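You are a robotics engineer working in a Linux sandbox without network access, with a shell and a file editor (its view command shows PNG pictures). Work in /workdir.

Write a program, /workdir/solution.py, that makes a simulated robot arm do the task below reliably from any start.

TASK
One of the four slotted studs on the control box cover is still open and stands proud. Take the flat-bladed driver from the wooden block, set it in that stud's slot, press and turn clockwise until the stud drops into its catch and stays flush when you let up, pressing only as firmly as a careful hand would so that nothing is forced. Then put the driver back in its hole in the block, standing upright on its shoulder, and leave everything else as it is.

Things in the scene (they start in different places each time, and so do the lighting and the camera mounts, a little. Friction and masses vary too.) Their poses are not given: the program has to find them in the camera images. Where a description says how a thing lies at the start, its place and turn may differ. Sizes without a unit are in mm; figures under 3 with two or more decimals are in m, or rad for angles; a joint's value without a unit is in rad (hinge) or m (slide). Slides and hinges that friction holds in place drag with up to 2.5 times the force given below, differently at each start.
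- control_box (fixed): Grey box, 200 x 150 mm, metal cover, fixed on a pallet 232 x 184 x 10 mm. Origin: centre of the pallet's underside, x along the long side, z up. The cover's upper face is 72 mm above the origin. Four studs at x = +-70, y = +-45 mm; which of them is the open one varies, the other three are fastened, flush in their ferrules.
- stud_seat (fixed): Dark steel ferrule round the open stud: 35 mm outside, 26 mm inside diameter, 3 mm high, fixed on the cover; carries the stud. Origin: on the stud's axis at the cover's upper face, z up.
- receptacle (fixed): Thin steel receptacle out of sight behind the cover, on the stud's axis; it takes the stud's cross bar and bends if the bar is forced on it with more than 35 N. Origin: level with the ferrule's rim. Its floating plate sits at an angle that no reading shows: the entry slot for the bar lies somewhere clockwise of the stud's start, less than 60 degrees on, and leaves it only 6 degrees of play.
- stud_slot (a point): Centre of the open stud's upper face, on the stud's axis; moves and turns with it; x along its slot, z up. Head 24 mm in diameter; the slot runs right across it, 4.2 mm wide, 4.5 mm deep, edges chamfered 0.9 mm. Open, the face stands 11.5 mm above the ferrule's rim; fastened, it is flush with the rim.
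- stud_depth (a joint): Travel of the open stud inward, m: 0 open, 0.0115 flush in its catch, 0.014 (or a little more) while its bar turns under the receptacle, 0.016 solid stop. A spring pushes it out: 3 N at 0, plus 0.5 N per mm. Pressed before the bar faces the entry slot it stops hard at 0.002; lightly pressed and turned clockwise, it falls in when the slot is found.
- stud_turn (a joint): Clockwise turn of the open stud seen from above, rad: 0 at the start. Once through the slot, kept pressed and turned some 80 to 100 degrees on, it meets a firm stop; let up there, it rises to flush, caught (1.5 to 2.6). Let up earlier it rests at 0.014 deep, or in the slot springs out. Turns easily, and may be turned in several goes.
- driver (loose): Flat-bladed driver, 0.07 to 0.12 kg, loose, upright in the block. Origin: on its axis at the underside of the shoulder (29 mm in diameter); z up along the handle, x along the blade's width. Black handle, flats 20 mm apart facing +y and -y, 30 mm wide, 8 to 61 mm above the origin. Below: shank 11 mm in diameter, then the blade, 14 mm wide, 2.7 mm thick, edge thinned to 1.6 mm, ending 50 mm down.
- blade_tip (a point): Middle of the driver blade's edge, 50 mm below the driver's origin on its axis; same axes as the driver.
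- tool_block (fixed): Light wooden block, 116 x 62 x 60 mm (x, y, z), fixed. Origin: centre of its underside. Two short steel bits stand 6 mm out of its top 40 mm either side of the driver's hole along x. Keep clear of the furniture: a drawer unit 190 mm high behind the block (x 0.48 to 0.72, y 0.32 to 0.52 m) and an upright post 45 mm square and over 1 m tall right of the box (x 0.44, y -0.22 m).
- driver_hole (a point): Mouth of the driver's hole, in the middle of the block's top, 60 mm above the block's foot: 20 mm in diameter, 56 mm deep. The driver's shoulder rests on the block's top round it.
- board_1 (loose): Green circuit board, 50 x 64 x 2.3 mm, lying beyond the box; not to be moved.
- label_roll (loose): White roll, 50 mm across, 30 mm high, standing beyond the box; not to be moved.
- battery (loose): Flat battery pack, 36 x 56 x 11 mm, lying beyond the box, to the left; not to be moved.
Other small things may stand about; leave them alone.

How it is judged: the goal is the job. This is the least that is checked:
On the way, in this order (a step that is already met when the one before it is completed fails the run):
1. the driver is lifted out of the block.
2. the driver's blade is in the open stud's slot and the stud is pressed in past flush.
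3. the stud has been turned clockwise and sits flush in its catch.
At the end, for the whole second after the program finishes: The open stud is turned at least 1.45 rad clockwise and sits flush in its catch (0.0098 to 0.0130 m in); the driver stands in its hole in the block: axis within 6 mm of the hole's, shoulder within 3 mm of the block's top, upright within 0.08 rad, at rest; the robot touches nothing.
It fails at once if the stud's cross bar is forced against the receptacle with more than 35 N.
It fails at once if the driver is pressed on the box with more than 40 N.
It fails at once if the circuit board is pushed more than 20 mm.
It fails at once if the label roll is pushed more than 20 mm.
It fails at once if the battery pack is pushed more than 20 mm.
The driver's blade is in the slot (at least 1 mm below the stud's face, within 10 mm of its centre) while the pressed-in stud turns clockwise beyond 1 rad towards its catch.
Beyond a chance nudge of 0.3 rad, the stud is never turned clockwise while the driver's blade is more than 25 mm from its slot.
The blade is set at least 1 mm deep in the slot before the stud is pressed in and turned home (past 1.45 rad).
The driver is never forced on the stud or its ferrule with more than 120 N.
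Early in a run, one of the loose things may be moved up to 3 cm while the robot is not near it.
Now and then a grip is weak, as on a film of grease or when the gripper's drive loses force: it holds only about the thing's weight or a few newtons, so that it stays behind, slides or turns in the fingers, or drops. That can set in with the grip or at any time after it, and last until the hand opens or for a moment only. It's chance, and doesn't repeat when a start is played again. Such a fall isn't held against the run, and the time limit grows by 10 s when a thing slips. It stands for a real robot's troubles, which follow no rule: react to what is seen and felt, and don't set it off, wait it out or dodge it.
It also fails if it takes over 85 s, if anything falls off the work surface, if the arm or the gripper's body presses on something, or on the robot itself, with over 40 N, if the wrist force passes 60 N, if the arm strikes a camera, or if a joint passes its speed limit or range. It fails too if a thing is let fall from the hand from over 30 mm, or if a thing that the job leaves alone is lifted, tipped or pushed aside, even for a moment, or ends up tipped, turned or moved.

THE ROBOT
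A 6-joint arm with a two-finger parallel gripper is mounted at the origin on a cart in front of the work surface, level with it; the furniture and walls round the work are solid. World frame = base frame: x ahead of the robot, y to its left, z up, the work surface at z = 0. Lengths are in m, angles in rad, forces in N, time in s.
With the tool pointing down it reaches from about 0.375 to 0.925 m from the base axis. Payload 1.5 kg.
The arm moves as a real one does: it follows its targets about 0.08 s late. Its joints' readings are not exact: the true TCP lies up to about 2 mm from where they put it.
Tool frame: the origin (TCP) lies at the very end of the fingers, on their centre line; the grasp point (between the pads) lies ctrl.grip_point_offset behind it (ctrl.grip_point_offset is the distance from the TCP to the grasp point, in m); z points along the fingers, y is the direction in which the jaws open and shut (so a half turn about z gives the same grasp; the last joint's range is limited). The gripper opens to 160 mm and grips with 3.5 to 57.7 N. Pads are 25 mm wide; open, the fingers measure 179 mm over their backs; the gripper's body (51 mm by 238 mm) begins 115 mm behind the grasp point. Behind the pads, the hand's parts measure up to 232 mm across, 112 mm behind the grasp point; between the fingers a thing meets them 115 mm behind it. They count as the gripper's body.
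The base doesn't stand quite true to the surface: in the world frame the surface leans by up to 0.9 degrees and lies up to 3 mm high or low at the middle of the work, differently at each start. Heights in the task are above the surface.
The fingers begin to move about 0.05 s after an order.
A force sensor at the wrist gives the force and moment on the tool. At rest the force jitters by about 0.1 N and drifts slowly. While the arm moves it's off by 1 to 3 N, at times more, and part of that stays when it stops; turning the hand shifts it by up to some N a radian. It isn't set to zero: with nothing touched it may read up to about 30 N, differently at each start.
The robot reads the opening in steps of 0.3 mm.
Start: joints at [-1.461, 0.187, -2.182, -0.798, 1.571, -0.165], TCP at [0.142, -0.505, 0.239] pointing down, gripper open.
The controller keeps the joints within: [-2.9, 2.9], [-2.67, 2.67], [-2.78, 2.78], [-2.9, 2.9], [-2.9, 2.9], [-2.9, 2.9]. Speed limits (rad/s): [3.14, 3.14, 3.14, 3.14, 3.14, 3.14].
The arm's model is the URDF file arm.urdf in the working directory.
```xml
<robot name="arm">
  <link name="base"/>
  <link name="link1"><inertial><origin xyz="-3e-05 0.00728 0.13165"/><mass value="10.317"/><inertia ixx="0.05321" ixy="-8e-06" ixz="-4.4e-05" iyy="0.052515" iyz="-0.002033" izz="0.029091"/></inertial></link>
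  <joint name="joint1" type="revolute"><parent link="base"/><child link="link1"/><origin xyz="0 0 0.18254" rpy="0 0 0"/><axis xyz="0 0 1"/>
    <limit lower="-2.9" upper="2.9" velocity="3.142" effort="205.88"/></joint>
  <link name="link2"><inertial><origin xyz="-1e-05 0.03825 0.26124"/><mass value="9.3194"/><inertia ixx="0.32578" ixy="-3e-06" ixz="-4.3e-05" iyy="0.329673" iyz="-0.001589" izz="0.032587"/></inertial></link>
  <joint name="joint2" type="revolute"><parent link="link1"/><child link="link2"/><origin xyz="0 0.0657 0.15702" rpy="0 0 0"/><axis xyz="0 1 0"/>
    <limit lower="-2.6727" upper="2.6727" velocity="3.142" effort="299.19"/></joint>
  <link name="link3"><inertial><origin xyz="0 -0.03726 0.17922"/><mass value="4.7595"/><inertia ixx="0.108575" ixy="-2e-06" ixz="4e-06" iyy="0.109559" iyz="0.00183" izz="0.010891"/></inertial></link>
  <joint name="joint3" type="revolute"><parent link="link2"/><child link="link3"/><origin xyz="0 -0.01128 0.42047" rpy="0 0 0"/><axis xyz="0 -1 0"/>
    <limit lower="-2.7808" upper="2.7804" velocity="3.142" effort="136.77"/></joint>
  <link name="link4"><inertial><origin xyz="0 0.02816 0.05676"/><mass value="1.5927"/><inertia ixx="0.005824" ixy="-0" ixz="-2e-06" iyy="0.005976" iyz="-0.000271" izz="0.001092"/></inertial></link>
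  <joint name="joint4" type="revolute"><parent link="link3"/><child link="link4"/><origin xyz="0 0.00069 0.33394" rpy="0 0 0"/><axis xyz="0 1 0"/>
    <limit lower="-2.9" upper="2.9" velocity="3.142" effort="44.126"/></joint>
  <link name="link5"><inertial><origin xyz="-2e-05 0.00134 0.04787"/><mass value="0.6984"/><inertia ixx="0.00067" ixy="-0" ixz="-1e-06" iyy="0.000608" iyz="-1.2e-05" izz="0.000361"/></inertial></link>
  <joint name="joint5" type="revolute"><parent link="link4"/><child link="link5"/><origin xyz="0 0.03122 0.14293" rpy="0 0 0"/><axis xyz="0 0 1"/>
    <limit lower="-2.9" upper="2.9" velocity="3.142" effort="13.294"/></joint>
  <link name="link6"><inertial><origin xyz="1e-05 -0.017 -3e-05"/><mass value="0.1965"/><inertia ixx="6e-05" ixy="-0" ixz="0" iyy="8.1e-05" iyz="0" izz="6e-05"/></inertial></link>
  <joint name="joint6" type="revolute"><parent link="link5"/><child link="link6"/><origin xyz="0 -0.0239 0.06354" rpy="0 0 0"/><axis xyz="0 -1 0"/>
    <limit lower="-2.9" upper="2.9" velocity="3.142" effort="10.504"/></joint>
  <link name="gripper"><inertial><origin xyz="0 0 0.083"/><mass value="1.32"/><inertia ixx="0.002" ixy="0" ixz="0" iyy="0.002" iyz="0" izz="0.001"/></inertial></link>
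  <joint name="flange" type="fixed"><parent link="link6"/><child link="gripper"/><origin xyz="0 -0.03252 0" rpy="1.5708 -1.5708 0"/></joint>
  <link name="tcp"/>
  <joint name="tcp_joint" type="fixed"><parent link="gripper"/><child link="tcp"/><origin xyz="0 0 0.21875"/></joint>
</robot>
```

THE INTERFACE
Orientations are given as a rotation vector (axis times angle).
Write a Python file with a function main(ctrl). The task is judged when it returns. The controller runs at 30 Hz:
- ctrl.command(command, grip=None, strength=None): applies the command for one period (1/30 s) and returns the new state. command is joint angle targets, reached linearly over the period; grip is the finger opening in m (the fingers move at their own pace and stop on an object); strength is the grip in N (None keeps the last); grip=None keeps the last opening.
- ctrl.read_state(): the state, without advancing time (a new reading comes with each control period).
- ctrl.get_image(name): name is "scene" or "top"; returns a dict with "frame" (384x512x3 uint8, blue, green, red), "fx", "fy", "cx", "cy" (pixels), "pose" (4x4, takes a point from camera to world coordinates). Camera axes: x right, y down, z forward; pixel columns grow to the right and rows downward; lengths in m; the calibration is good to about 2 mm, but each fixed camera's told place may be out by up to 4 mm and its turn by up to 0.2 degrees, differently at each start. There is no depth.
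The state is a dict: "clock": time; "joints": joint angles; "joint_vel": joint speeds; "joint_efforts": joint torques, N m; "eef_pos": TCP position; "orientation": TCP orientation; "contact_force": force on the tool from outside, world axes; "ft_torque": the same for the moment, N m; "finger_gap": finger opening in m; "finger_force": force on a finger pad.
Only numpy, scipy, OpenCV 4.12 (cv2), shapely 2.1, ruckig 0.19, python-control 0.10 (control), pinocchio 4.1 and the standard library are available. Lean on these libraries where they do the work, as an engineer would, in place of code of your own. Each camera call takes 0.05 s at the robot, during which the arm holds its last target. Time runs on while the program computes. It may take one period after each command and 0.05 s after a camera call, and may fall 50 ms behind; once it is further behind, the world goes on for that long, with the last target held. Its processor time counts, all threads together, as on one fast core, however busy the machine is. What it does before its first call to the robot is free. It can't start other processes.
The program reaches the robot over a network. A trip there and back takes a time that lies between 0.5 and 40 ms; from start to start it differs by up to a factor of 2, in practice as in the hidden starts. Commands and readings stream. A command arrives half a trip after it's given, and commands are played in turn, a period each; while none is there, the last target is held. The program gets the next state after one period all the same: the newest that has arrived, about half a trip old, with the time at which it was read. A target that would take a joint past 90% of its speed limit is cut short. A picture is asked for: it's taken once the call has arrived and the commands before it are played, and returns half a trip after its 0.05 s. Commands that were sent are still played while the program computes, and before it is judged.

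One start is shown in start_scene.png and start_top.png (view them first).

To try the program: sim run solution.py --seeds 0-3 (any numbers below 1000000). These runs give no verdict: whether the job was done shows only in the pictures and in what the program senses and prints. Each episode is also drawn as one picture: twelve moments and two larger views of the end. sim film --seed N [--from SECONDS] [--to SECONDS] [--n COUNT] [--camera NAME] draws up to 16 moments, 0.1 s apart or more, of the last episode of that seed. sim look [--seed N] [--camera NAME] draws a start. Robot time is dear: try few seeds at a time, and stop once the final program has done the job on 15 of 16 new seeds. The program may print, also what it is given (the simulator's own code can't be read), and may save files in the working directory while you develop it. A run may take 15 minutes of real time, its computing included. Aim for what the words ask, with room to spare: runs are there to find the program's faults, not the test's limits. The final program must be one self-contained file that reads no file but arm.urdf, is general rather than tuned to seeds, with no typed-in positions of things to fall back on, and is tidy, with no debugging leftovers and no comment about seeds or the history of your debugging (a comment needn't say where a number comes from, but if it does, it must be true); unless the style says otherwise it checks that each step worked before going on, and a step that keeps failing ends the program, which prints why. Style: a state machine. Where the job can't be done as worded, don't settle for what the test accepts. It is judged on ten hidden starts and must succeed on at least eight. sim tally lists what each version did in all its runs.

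View /workdir/start_scene.png

View /workdir/start_top.png

```bash
cd /workdir; ls -la; sim --help; sim run --help; sim film --help; sim look --help; nproc; python3 --version
```

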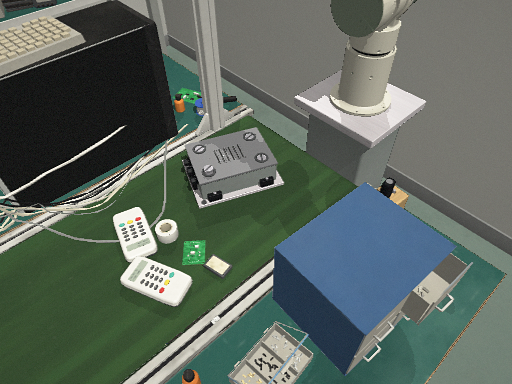

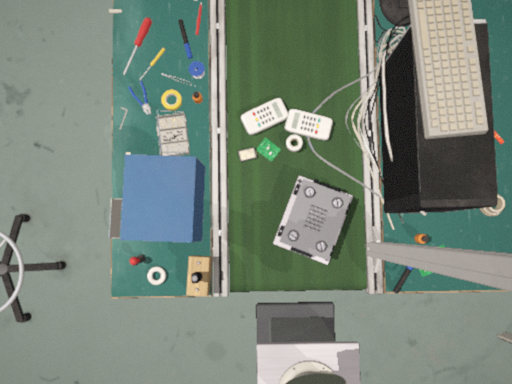

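```text
total 668
drwxr-xr-x  3 agent agent   4096 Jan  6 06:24 .
drwxr-xr-x 23 root  root    4096 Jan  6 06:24 ..
-rw-r--r--  1 agent agent   3054 Jan  1  1970 arm.urdf
drwxr-xr-x  2 agent agent   4096 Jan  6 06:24 pics
-rw-r--r--  1 agent agent 349268 Jan  1  1970 start_scene.png
-rw-r--r--  1 agent agent 311313 Jan  1  1970 start_top.png
usage: sim [-h] {run,look,film,tally} ...

positional arguments:
  {run,look,film,tally}

options:
  -h, --help            show this help message and exit
usage: sim run [-h] [--seeds SEEDS] [--film] program

positional arguments:
  program

options:
  -h, --help     show this help message and exit
  --seeds SEEDS
  --film
usage: sim film [-h] [--seed SEED] [--from START] [--to STOP] [--n N]
                [--camera CAMERA]

options:
  -h, --help       show this help message and exit
  --seed SEED
  --from START
  --to STOP
  --n N
  --camera CAMERA
usage: sim look [-h] [--seed SEED] [--camera CAMERA]

options:
  -h, --help       show this help message and exit
  --seed SEED
  --camera CAMERA
4
Python 3.13.15
```

```bash
cd /workdir; mkdir -p data; cat > grab.py <<'E'
import numpy as np, pickle, os, time
def main(ctrl):
    s=ctrl.read_state()
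    d={'s':s,'im':{}}
    for n in ('scene','top'):
        d['im'][n]=[ctrl.get_image(n) for _ in range(3)]
    k=len(os.listdir('data'))
    pickle.dump(d,open(f'data/g{time.time_ns()}.pkl','wb'))
    np.set_printoptions(precision=4,suppress=True)
    print(s, ctrl.grip_point_offset, [a for a in dir(ctrl) if not a.startswith('_')])
    for n in d['im']:
        print(n,{k:v for k,v in d['im'][n][0].items() if k!='frame'})
E
sim run grab.py --seeds 0-1; ls data pics; sim tally
```

```text
seed 0: ran (1.81 s)
  peaks (forces smoothed over 0.04 s; joint_speed as a share of its limit): {'wrist_N': 0.14, 'joint_speed': 0.0}
  printed:
    {'clock': 0.0, 'joints': array([-1.4612,  0.1871, -2.1897, -0.7919,  1.5709, -0.1652]), 'joint_vel': array([ 0.0003,  0.0001, -0.0016, -0.    , -0.0014,  0.    ]), 'joint_efforts': array([ -0.243 , -34.2411,  19.8398,  -5.0197,  -0.0216,   0.0042]), 'eef_pos': array([ 0.1418, -0.4994,  0.2337]), 'orientation': array([-2.4965,  1.8899,  0.0151]), 'contact_force': array([  4.7768,   9.2572, -15.5106]), 'ft_torque': array([ 0.3081, -0.0164,  0.0859]), 'finger_force': 0.0, 'finger_gap': 0.159929} 0.0115 ['Unreachable', 'command', 'get_image', 'grip_point_offset', 'read_state']
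    scene {'fx': 385.62543644384306, 'fy': 385.62543644384306, 'cx': 253.63217637137222, 'cy': 191.5098077253261, 'pose': array([[-0.7346,  0.5021, -0.4564,  0.9691],
           [ 0.6785,  0.5359, -0.5024,  0.5617],
           [-0.0077, -0.6787, -0.7343,  0.7381],
           [ 0.    ,  0.    ,  0.    ,  1.    ]])}
    top {'fx': 443.8678378695109, 'fy': 443.8678378695109, 'cx': 261.1158789696353, 'cy': 197.97046278480033, 'pose': array([[ 0.0041, -0.9988,  0.0491,  0.5262],
           [-1.    , -0.0038,  0.0069,  0.1317],
           [-0.0067, -0.0491, -0.9988,  1.3951],
           [ 0.    ,  0.    ,  0.    ,  1.    ]])}
seed 1: ran (1.81 s)
  peaks (forces smoothed over 0.04 s; joint_speed as a share of its limit): {'wrist_N': 0.13, 'joint_speed': 0.0}
  printed:
    {'clock': 0.0, 'joints': array([-1.4613,  0.1871, -2.1897, -0.7919,  1.5708, -0.1652]), 'joint_vel': array([-0.0002,  0.0006, -0.0017,  0.0007,  0.0012,  0.001 ]), 'joint_efforts': array([  0.3997, -34.5925,  19.7102,  -5.0065,   0.0259,   0.0133]), 'eef_pos': array([ 0.1417, -0.4995,  0.2337]), 'orientation': array([-2.4965,  1.8902,  0.0151]), 'contact_force': array([ 1.3996, -8.7708, -3.9981]), 'ft_torque': array([ 0.0271, -0.003 ,  0.0275]), 'finger_force': 0.0, 'finger_gap': 0.159929} 0.0115 ['Unreachable', 'command', 'get_image', 'grip_point_offset', 'read_state']
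    scene {'fx': 385.62543644384306, 'fy': 385.62543644384306, 'cx': 253.63217637137222, 'cy': 191.5098077253261, 'pose': array([[-0.7617,  0.4782, -0.4372,  0.9933],
           [ 0.6479,  0.5713, -0.5039,  0.5862],
           [ 0.0089, -0.6671, -0.745 ,  0.7308],
           [ 0.    ,  0.    ,  0.    ,  1.    ]])}
    top {'fx': 443.8678378695109, 'fy': 443.8678378695109, 'cx': 261.1158789696353, 'cy': 197.97046278480033, 'pose': array([[-0.0193, -0.9997,  0.0121,  0.5453],
           [-0.9998,  0.0192, -0.0087,  0.133 ],
           [ 0.0085, -0.0123, -0.9999,  1.3898],
           [ 0.    ,  0.    ,  0.    ,  1.    ]])}
2 run
data:
g1799216687420884730.pkl
g1799216687471633116.pkl

pics:
version 1, grab.py: 2 runs, on seeds 0-1; peak wrist force 0 N, highest fall 0 mm, largest shift of a thing to be left alone 0 mm
The program as it stands hasn't run.
```

```bash
cd /workdir; sim look --seed 2; sim look --seed 3 --camera top; sim look --seed 3 --camera foo;  ls -la pics; sim film --seed 0; cat > v.py <<'E'
import pickle,glob,cv2,numpy as np
for i,f in enumerate(sorted(glob.glob('data/g*.pkl'))):
    d=pickle.load(open(f,'rb'))
    for n in d['im']:
        a=np.array([x['frame'] for x in d['im'][n]]).astype(float)
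        print(n,a.std(0,ddof=1).mean())
        cv2.imwrite(f'pics/{n}{i}.png',cv2.resize(a.mean(0).astype(np.uint8),None,fx=3,fy=3,interpolation=cv2.INTER_CUBIC))
E
python3 v.py
```

```text
picture: /workdir/pics/look_1.png
picture: /workdir/pics/look_2.png
total 652
drwxr-xr-x 2 agent agent   4096 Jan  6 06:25 .
drwxr-xr-x 4 agent agent   4096 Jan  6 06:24 ..
-rw-r--r-- 1 agent agent 347634 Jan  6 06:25 look_1.png
-rw-r--r-- 1 agent agent 309092 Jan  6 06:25 look_2.png
picture: /workdir/pics/part_0_0.png
scene 1.799300480050042
top 1.6789030204800472
scene 1.6901015274147535
top 1.6135423495524988
refused: cameras: scene, top
```

View /workdir/pics/scene0.png

View /workdir/pics/top0.png

View /workdir/pics/scene1.png

View /workdir/pics/top1.png

View /workdir/pics/part_0_0.png

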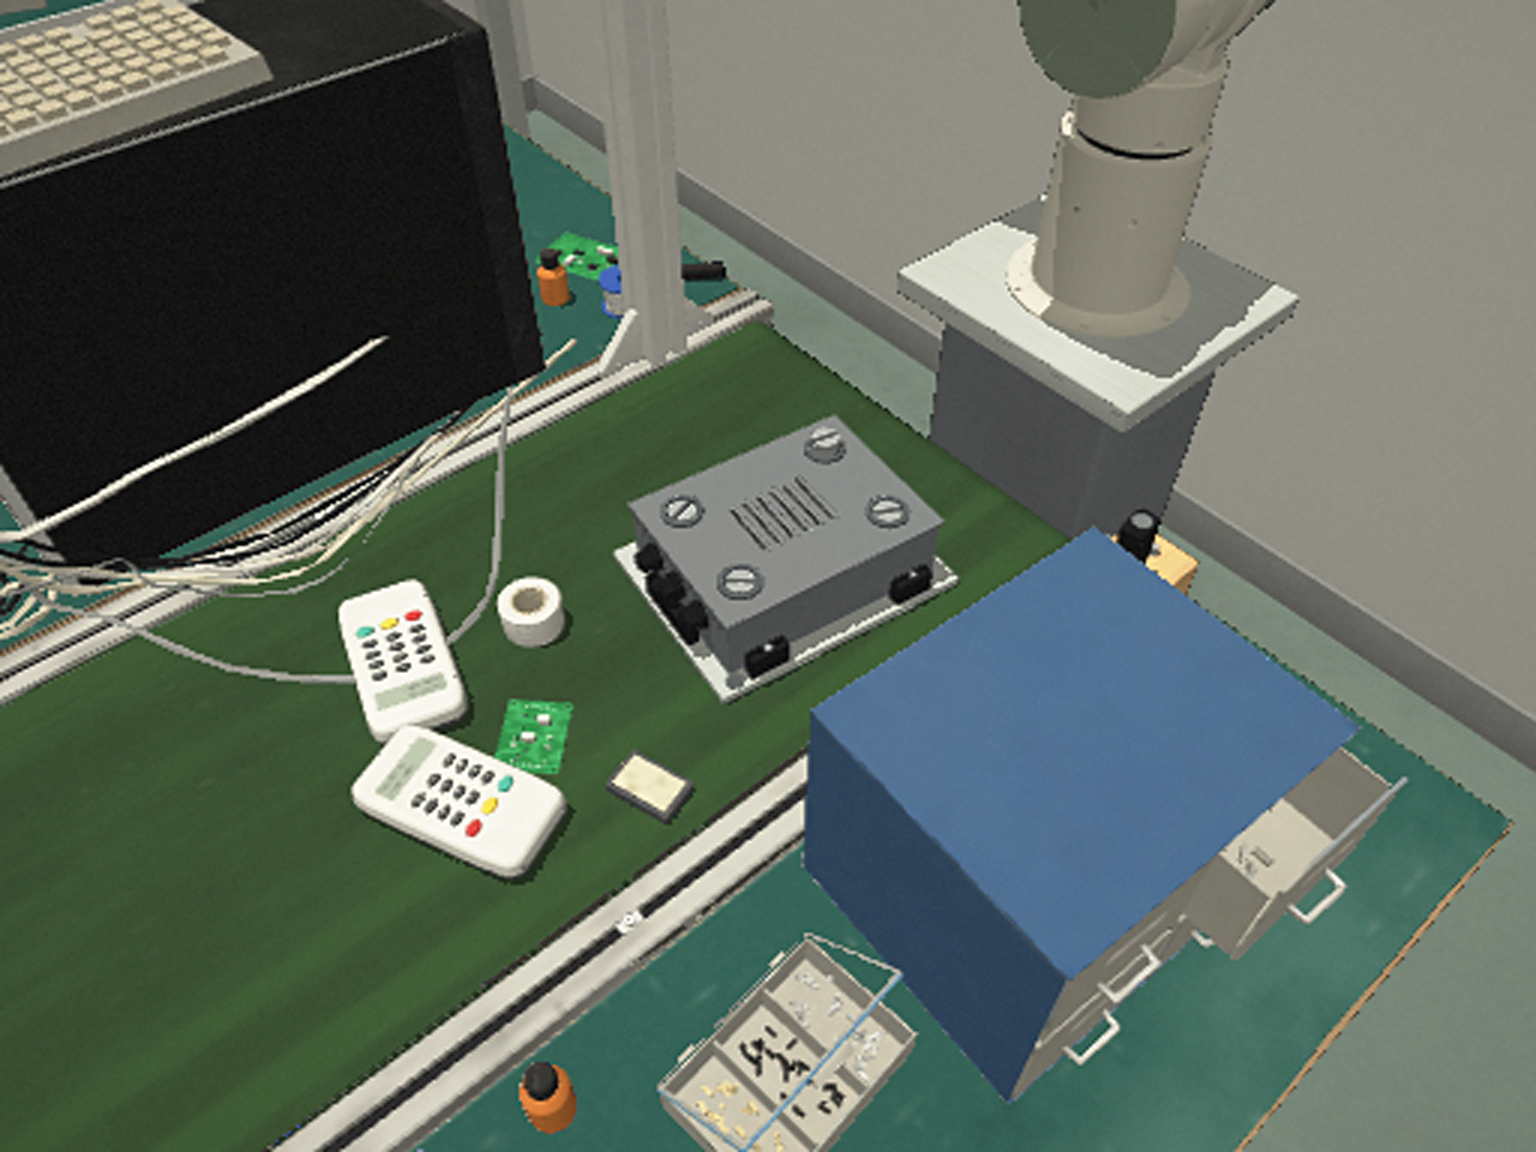

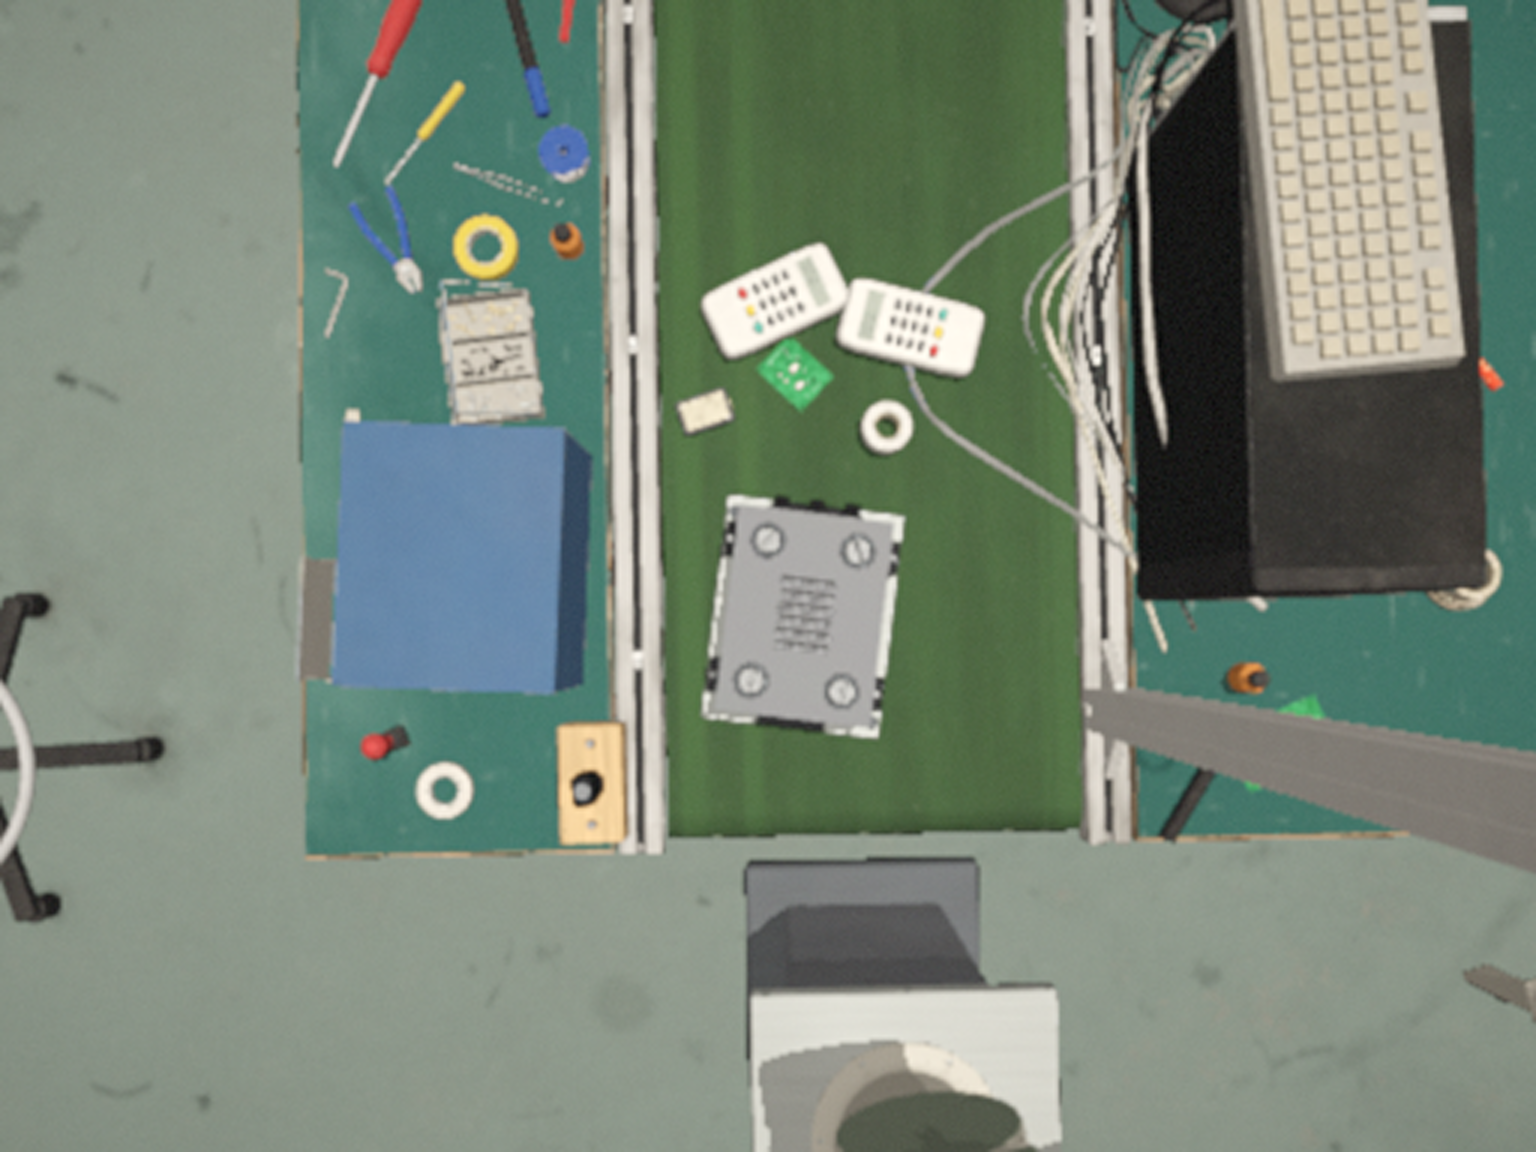

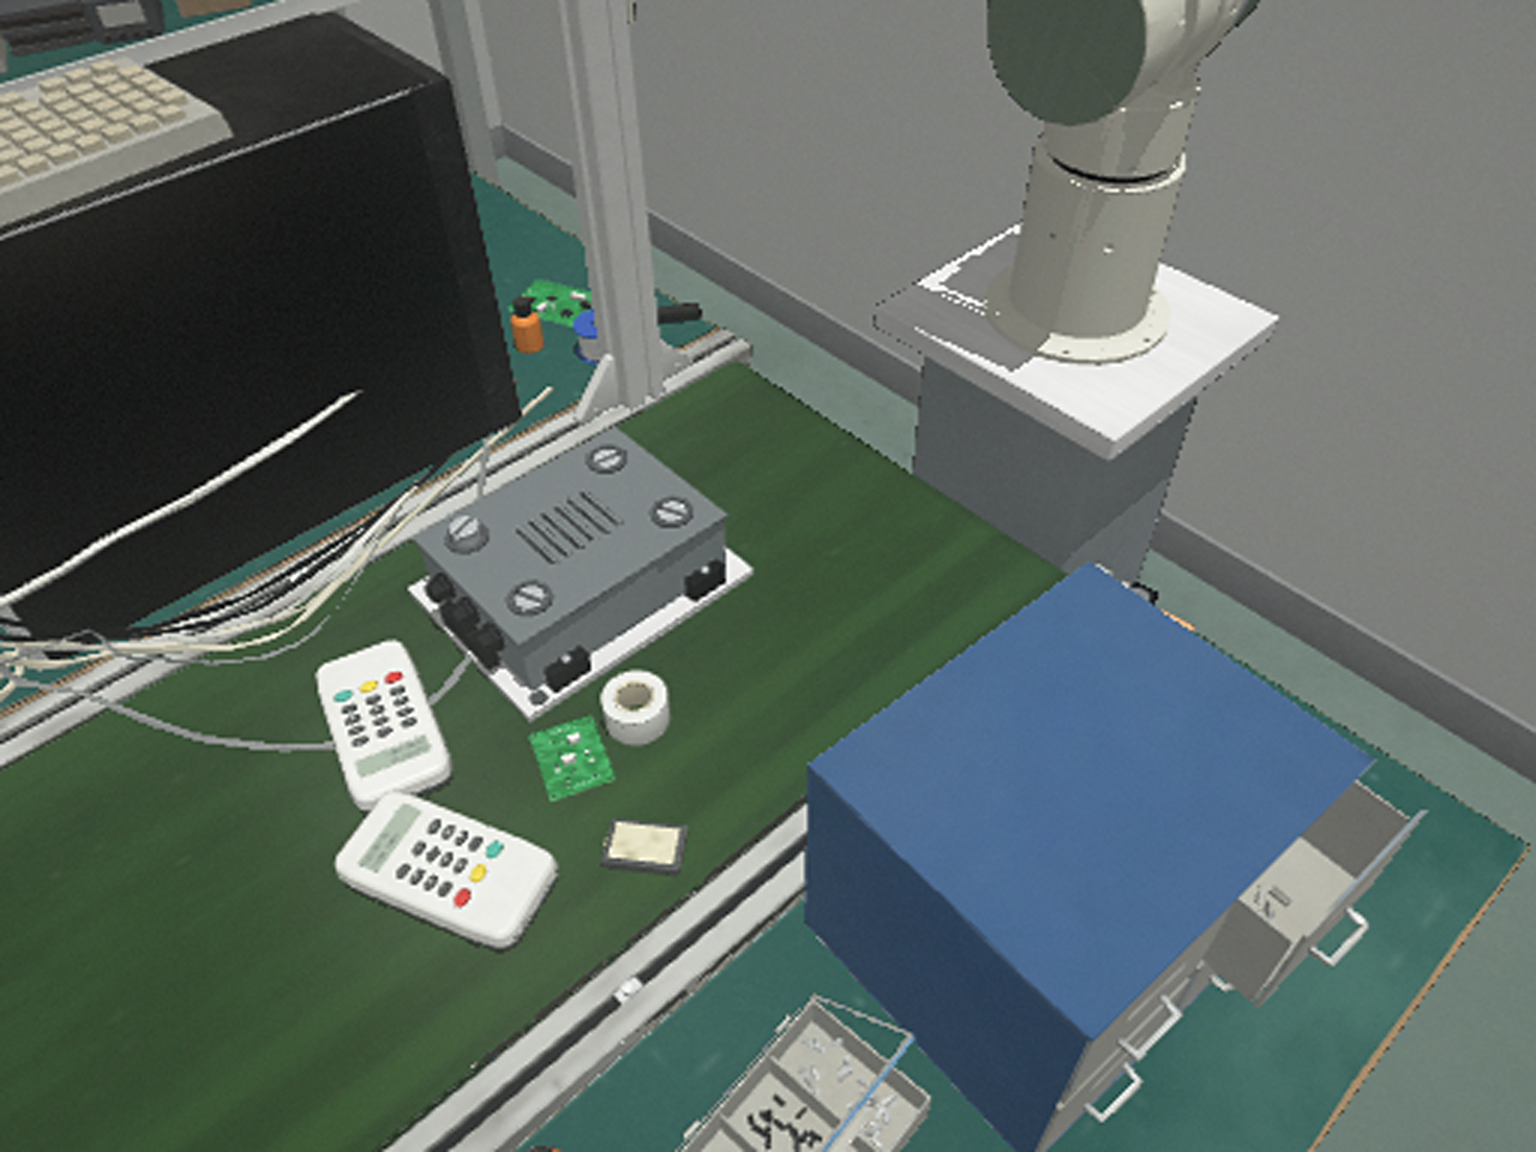

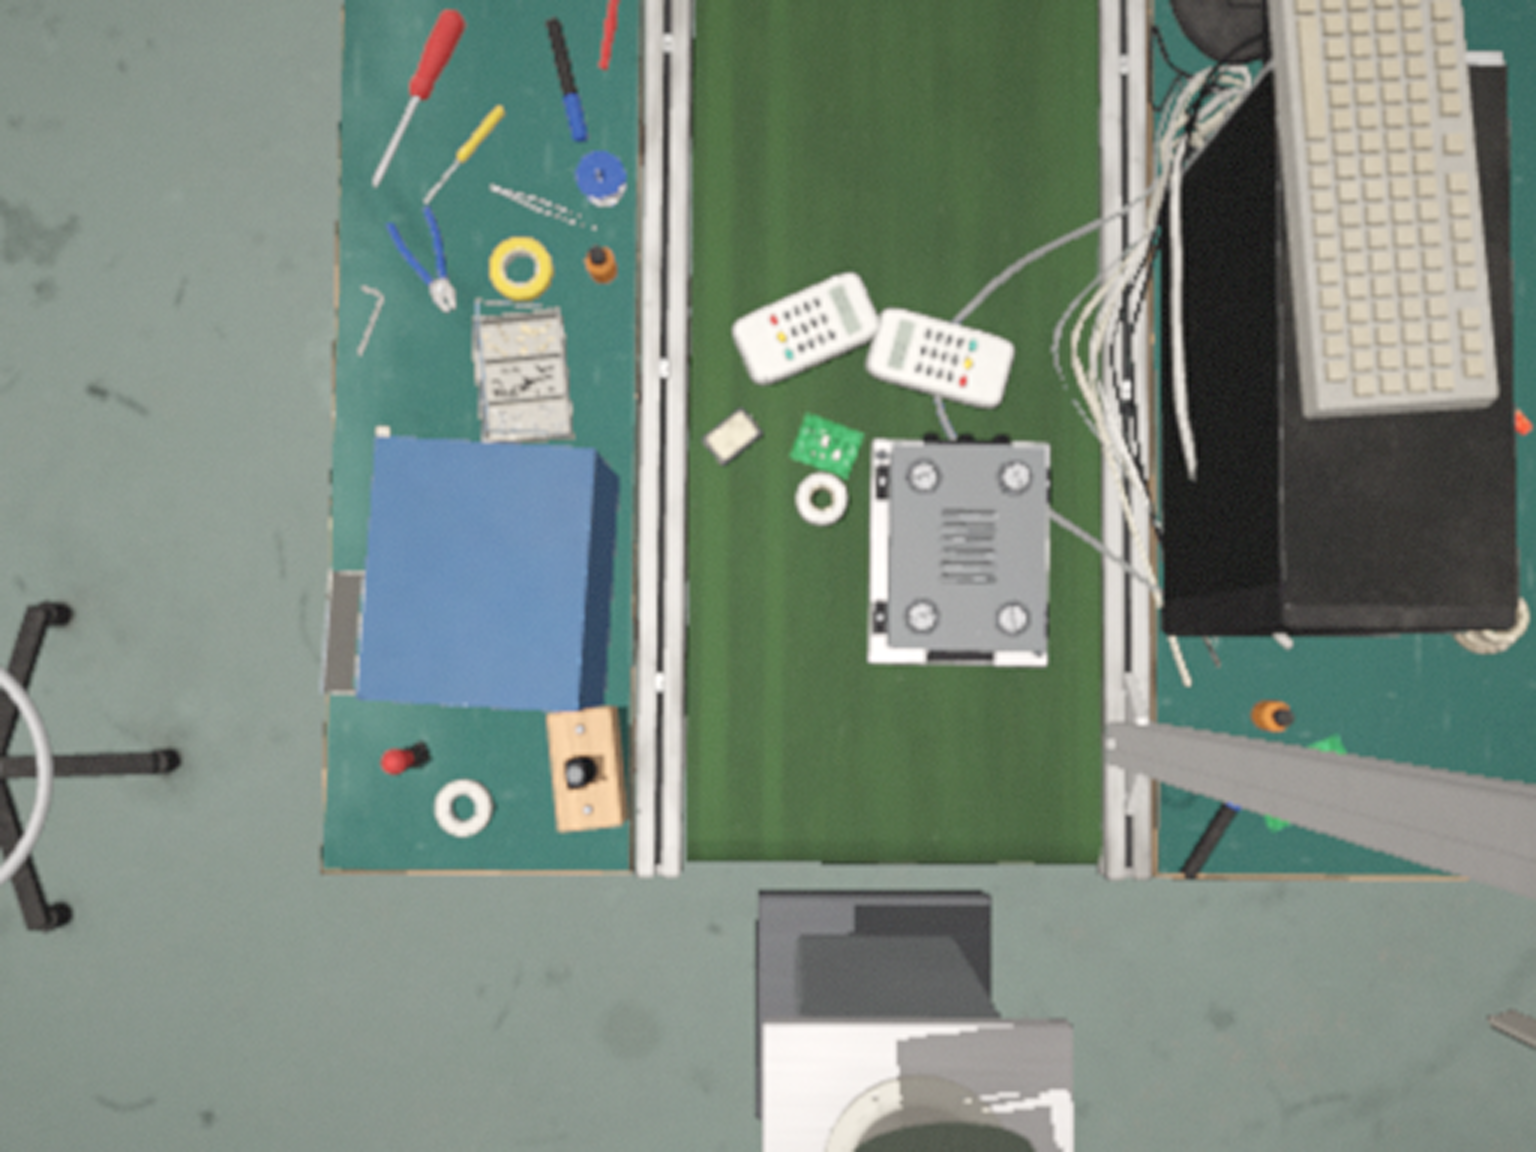

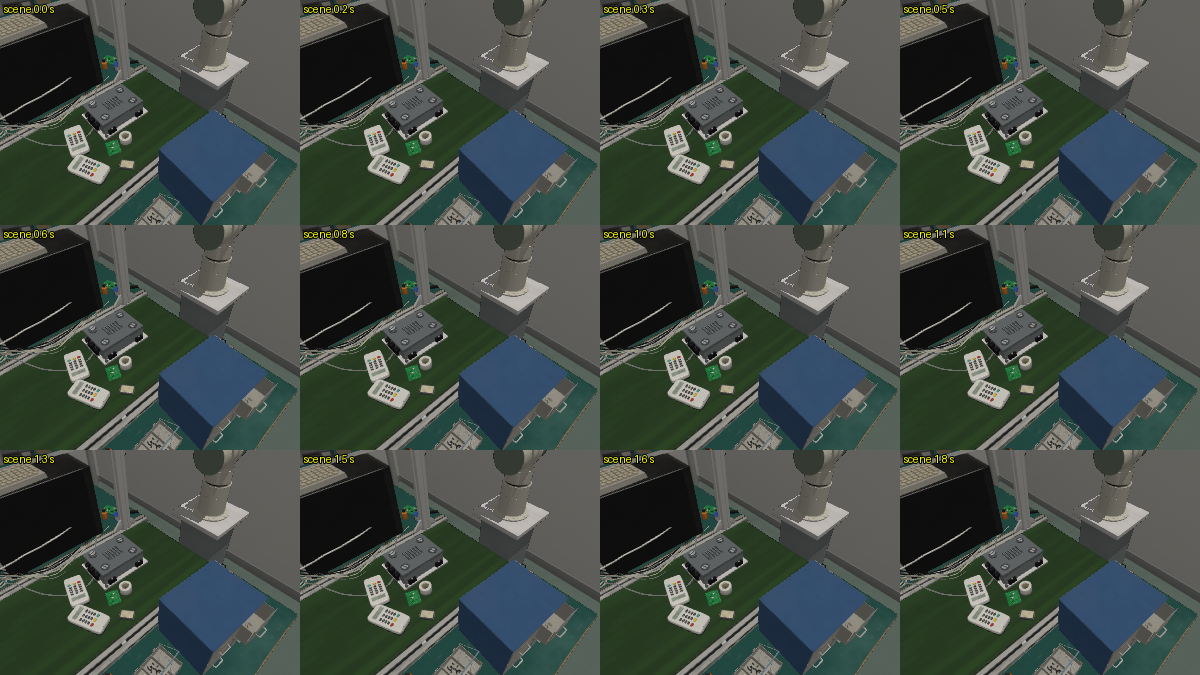

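```bash
cd /workdir; mv data/g1799216687420884730.pkl data/s001.pkl; mv data/g1799216687471633116.pkl data/s000.pkl; cat > grab.py <<'E'
import numpy as np, pickle, os, time
def main(ctrl):
    d={'s':ctrl.read_state(),'im':{}}
    for n in ('scene','top'):
        d['im'][n]=[ctrl.get_image(n) for _ in range(3)]
    f=f'data/g{time.time_ns()}.pkl'
    pickle.dump(d,open(f,'wb'))
    print('FILE',f)
E
cat > ren.py <<'E'
import sys,re,os
seed=None
for l in sys.stdin:
    m=re.match(r'seed (\d+)',l)
    if m: seed=int(m.group(1))
    m=re.search(r'FILE (\S+)',l)
    if m:
        p=os.path.basename(m.group(1))[0]
        os.rename(m.group(1),f'data/{"s" if p=="g" else p}{seed:03d}.pkl')
    else: print(l,end='')
E
sim run grab.py --seeds 2-19 | python3 ren.py | tail -3; ls data
cat > v.py <<'E'
import pickle,glob,cv2,numpy as np
def proj(c,P):
    T=np.linalg.inv(c['pose']); p=T[:3,:3]@np.array(P)+T[:3,3]; return c['fx']*p[0]/p[2]+c['cx'],c['fy']*p[1]/p[2]+c['cy']
def ortho(d,n,x0,x1,y0,y1,z,res):
    c=d['im'][n][0]; a=np.array([x['frame'] for x in d['im'][n]]).astype(np.float32).mean(0)
    X,Y=np.meshgrid(np.arange(x1,x0,-res),np.arange(y1,y0,-res),indexing='ij')
    T=np.linalg.inv(c['pose']); p=np.stack([X,Y,X*0+z],-1)@T[:3,:3].T+T[:3,3]
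    return cv2.remap(a,(c['fx']*p[...,0]/p[...,2]+c['cx']).astype('f4'),(c['fy']*p[...,1]/p[...,2]+c['cy']).astype('f4'),cv2.INTER_CUBIC).clip(0,255).astype('u1')
def sheet(ims,n):
    while len(ims)%n: ims.append(ims[0]*0)
    return np.vstack([np.hstack(ims[i:i+n]) for i in range(0,len(ims),n)])
if __name__=='__main__':
    D=[pickle.load(open(f,'rb')) for f in sorted(glob.glob('data/s*.pkl'))]
    cv2.imwrite('pics/a.png',sheet([ortho(d,'top',.25,.75,-.28,.42,.07,.002) for d in D],5))
    cv2.imwrite('pics/b.png',sheet([ortho(d,'top',.27,.47,.23,.40,.09,.0006) for d in D],5))
E
python3 v.py
```

View /workdir/pics/a.png

View /workdir/pics/b.png

```text
  peaks (forces smoothed over 0.04 s; joint_speed as a share of its limit): {'wrist_N': 0.04, 'joint_speed': 0.0}
  printed:
18 run
s000.pkl
s001.pkl
s002.pkl
s003.pkl
s004.pkl
s005.pkl
s006.pkl
s007.pkl
s008.pkl
s009.pkl
s010.pkl
s011.pkl
s012.pkl
s013.pkl
s014.pkl
s015.pkl
s016.pkl
s017.pkl
s018.pkl
s019.pkl
```

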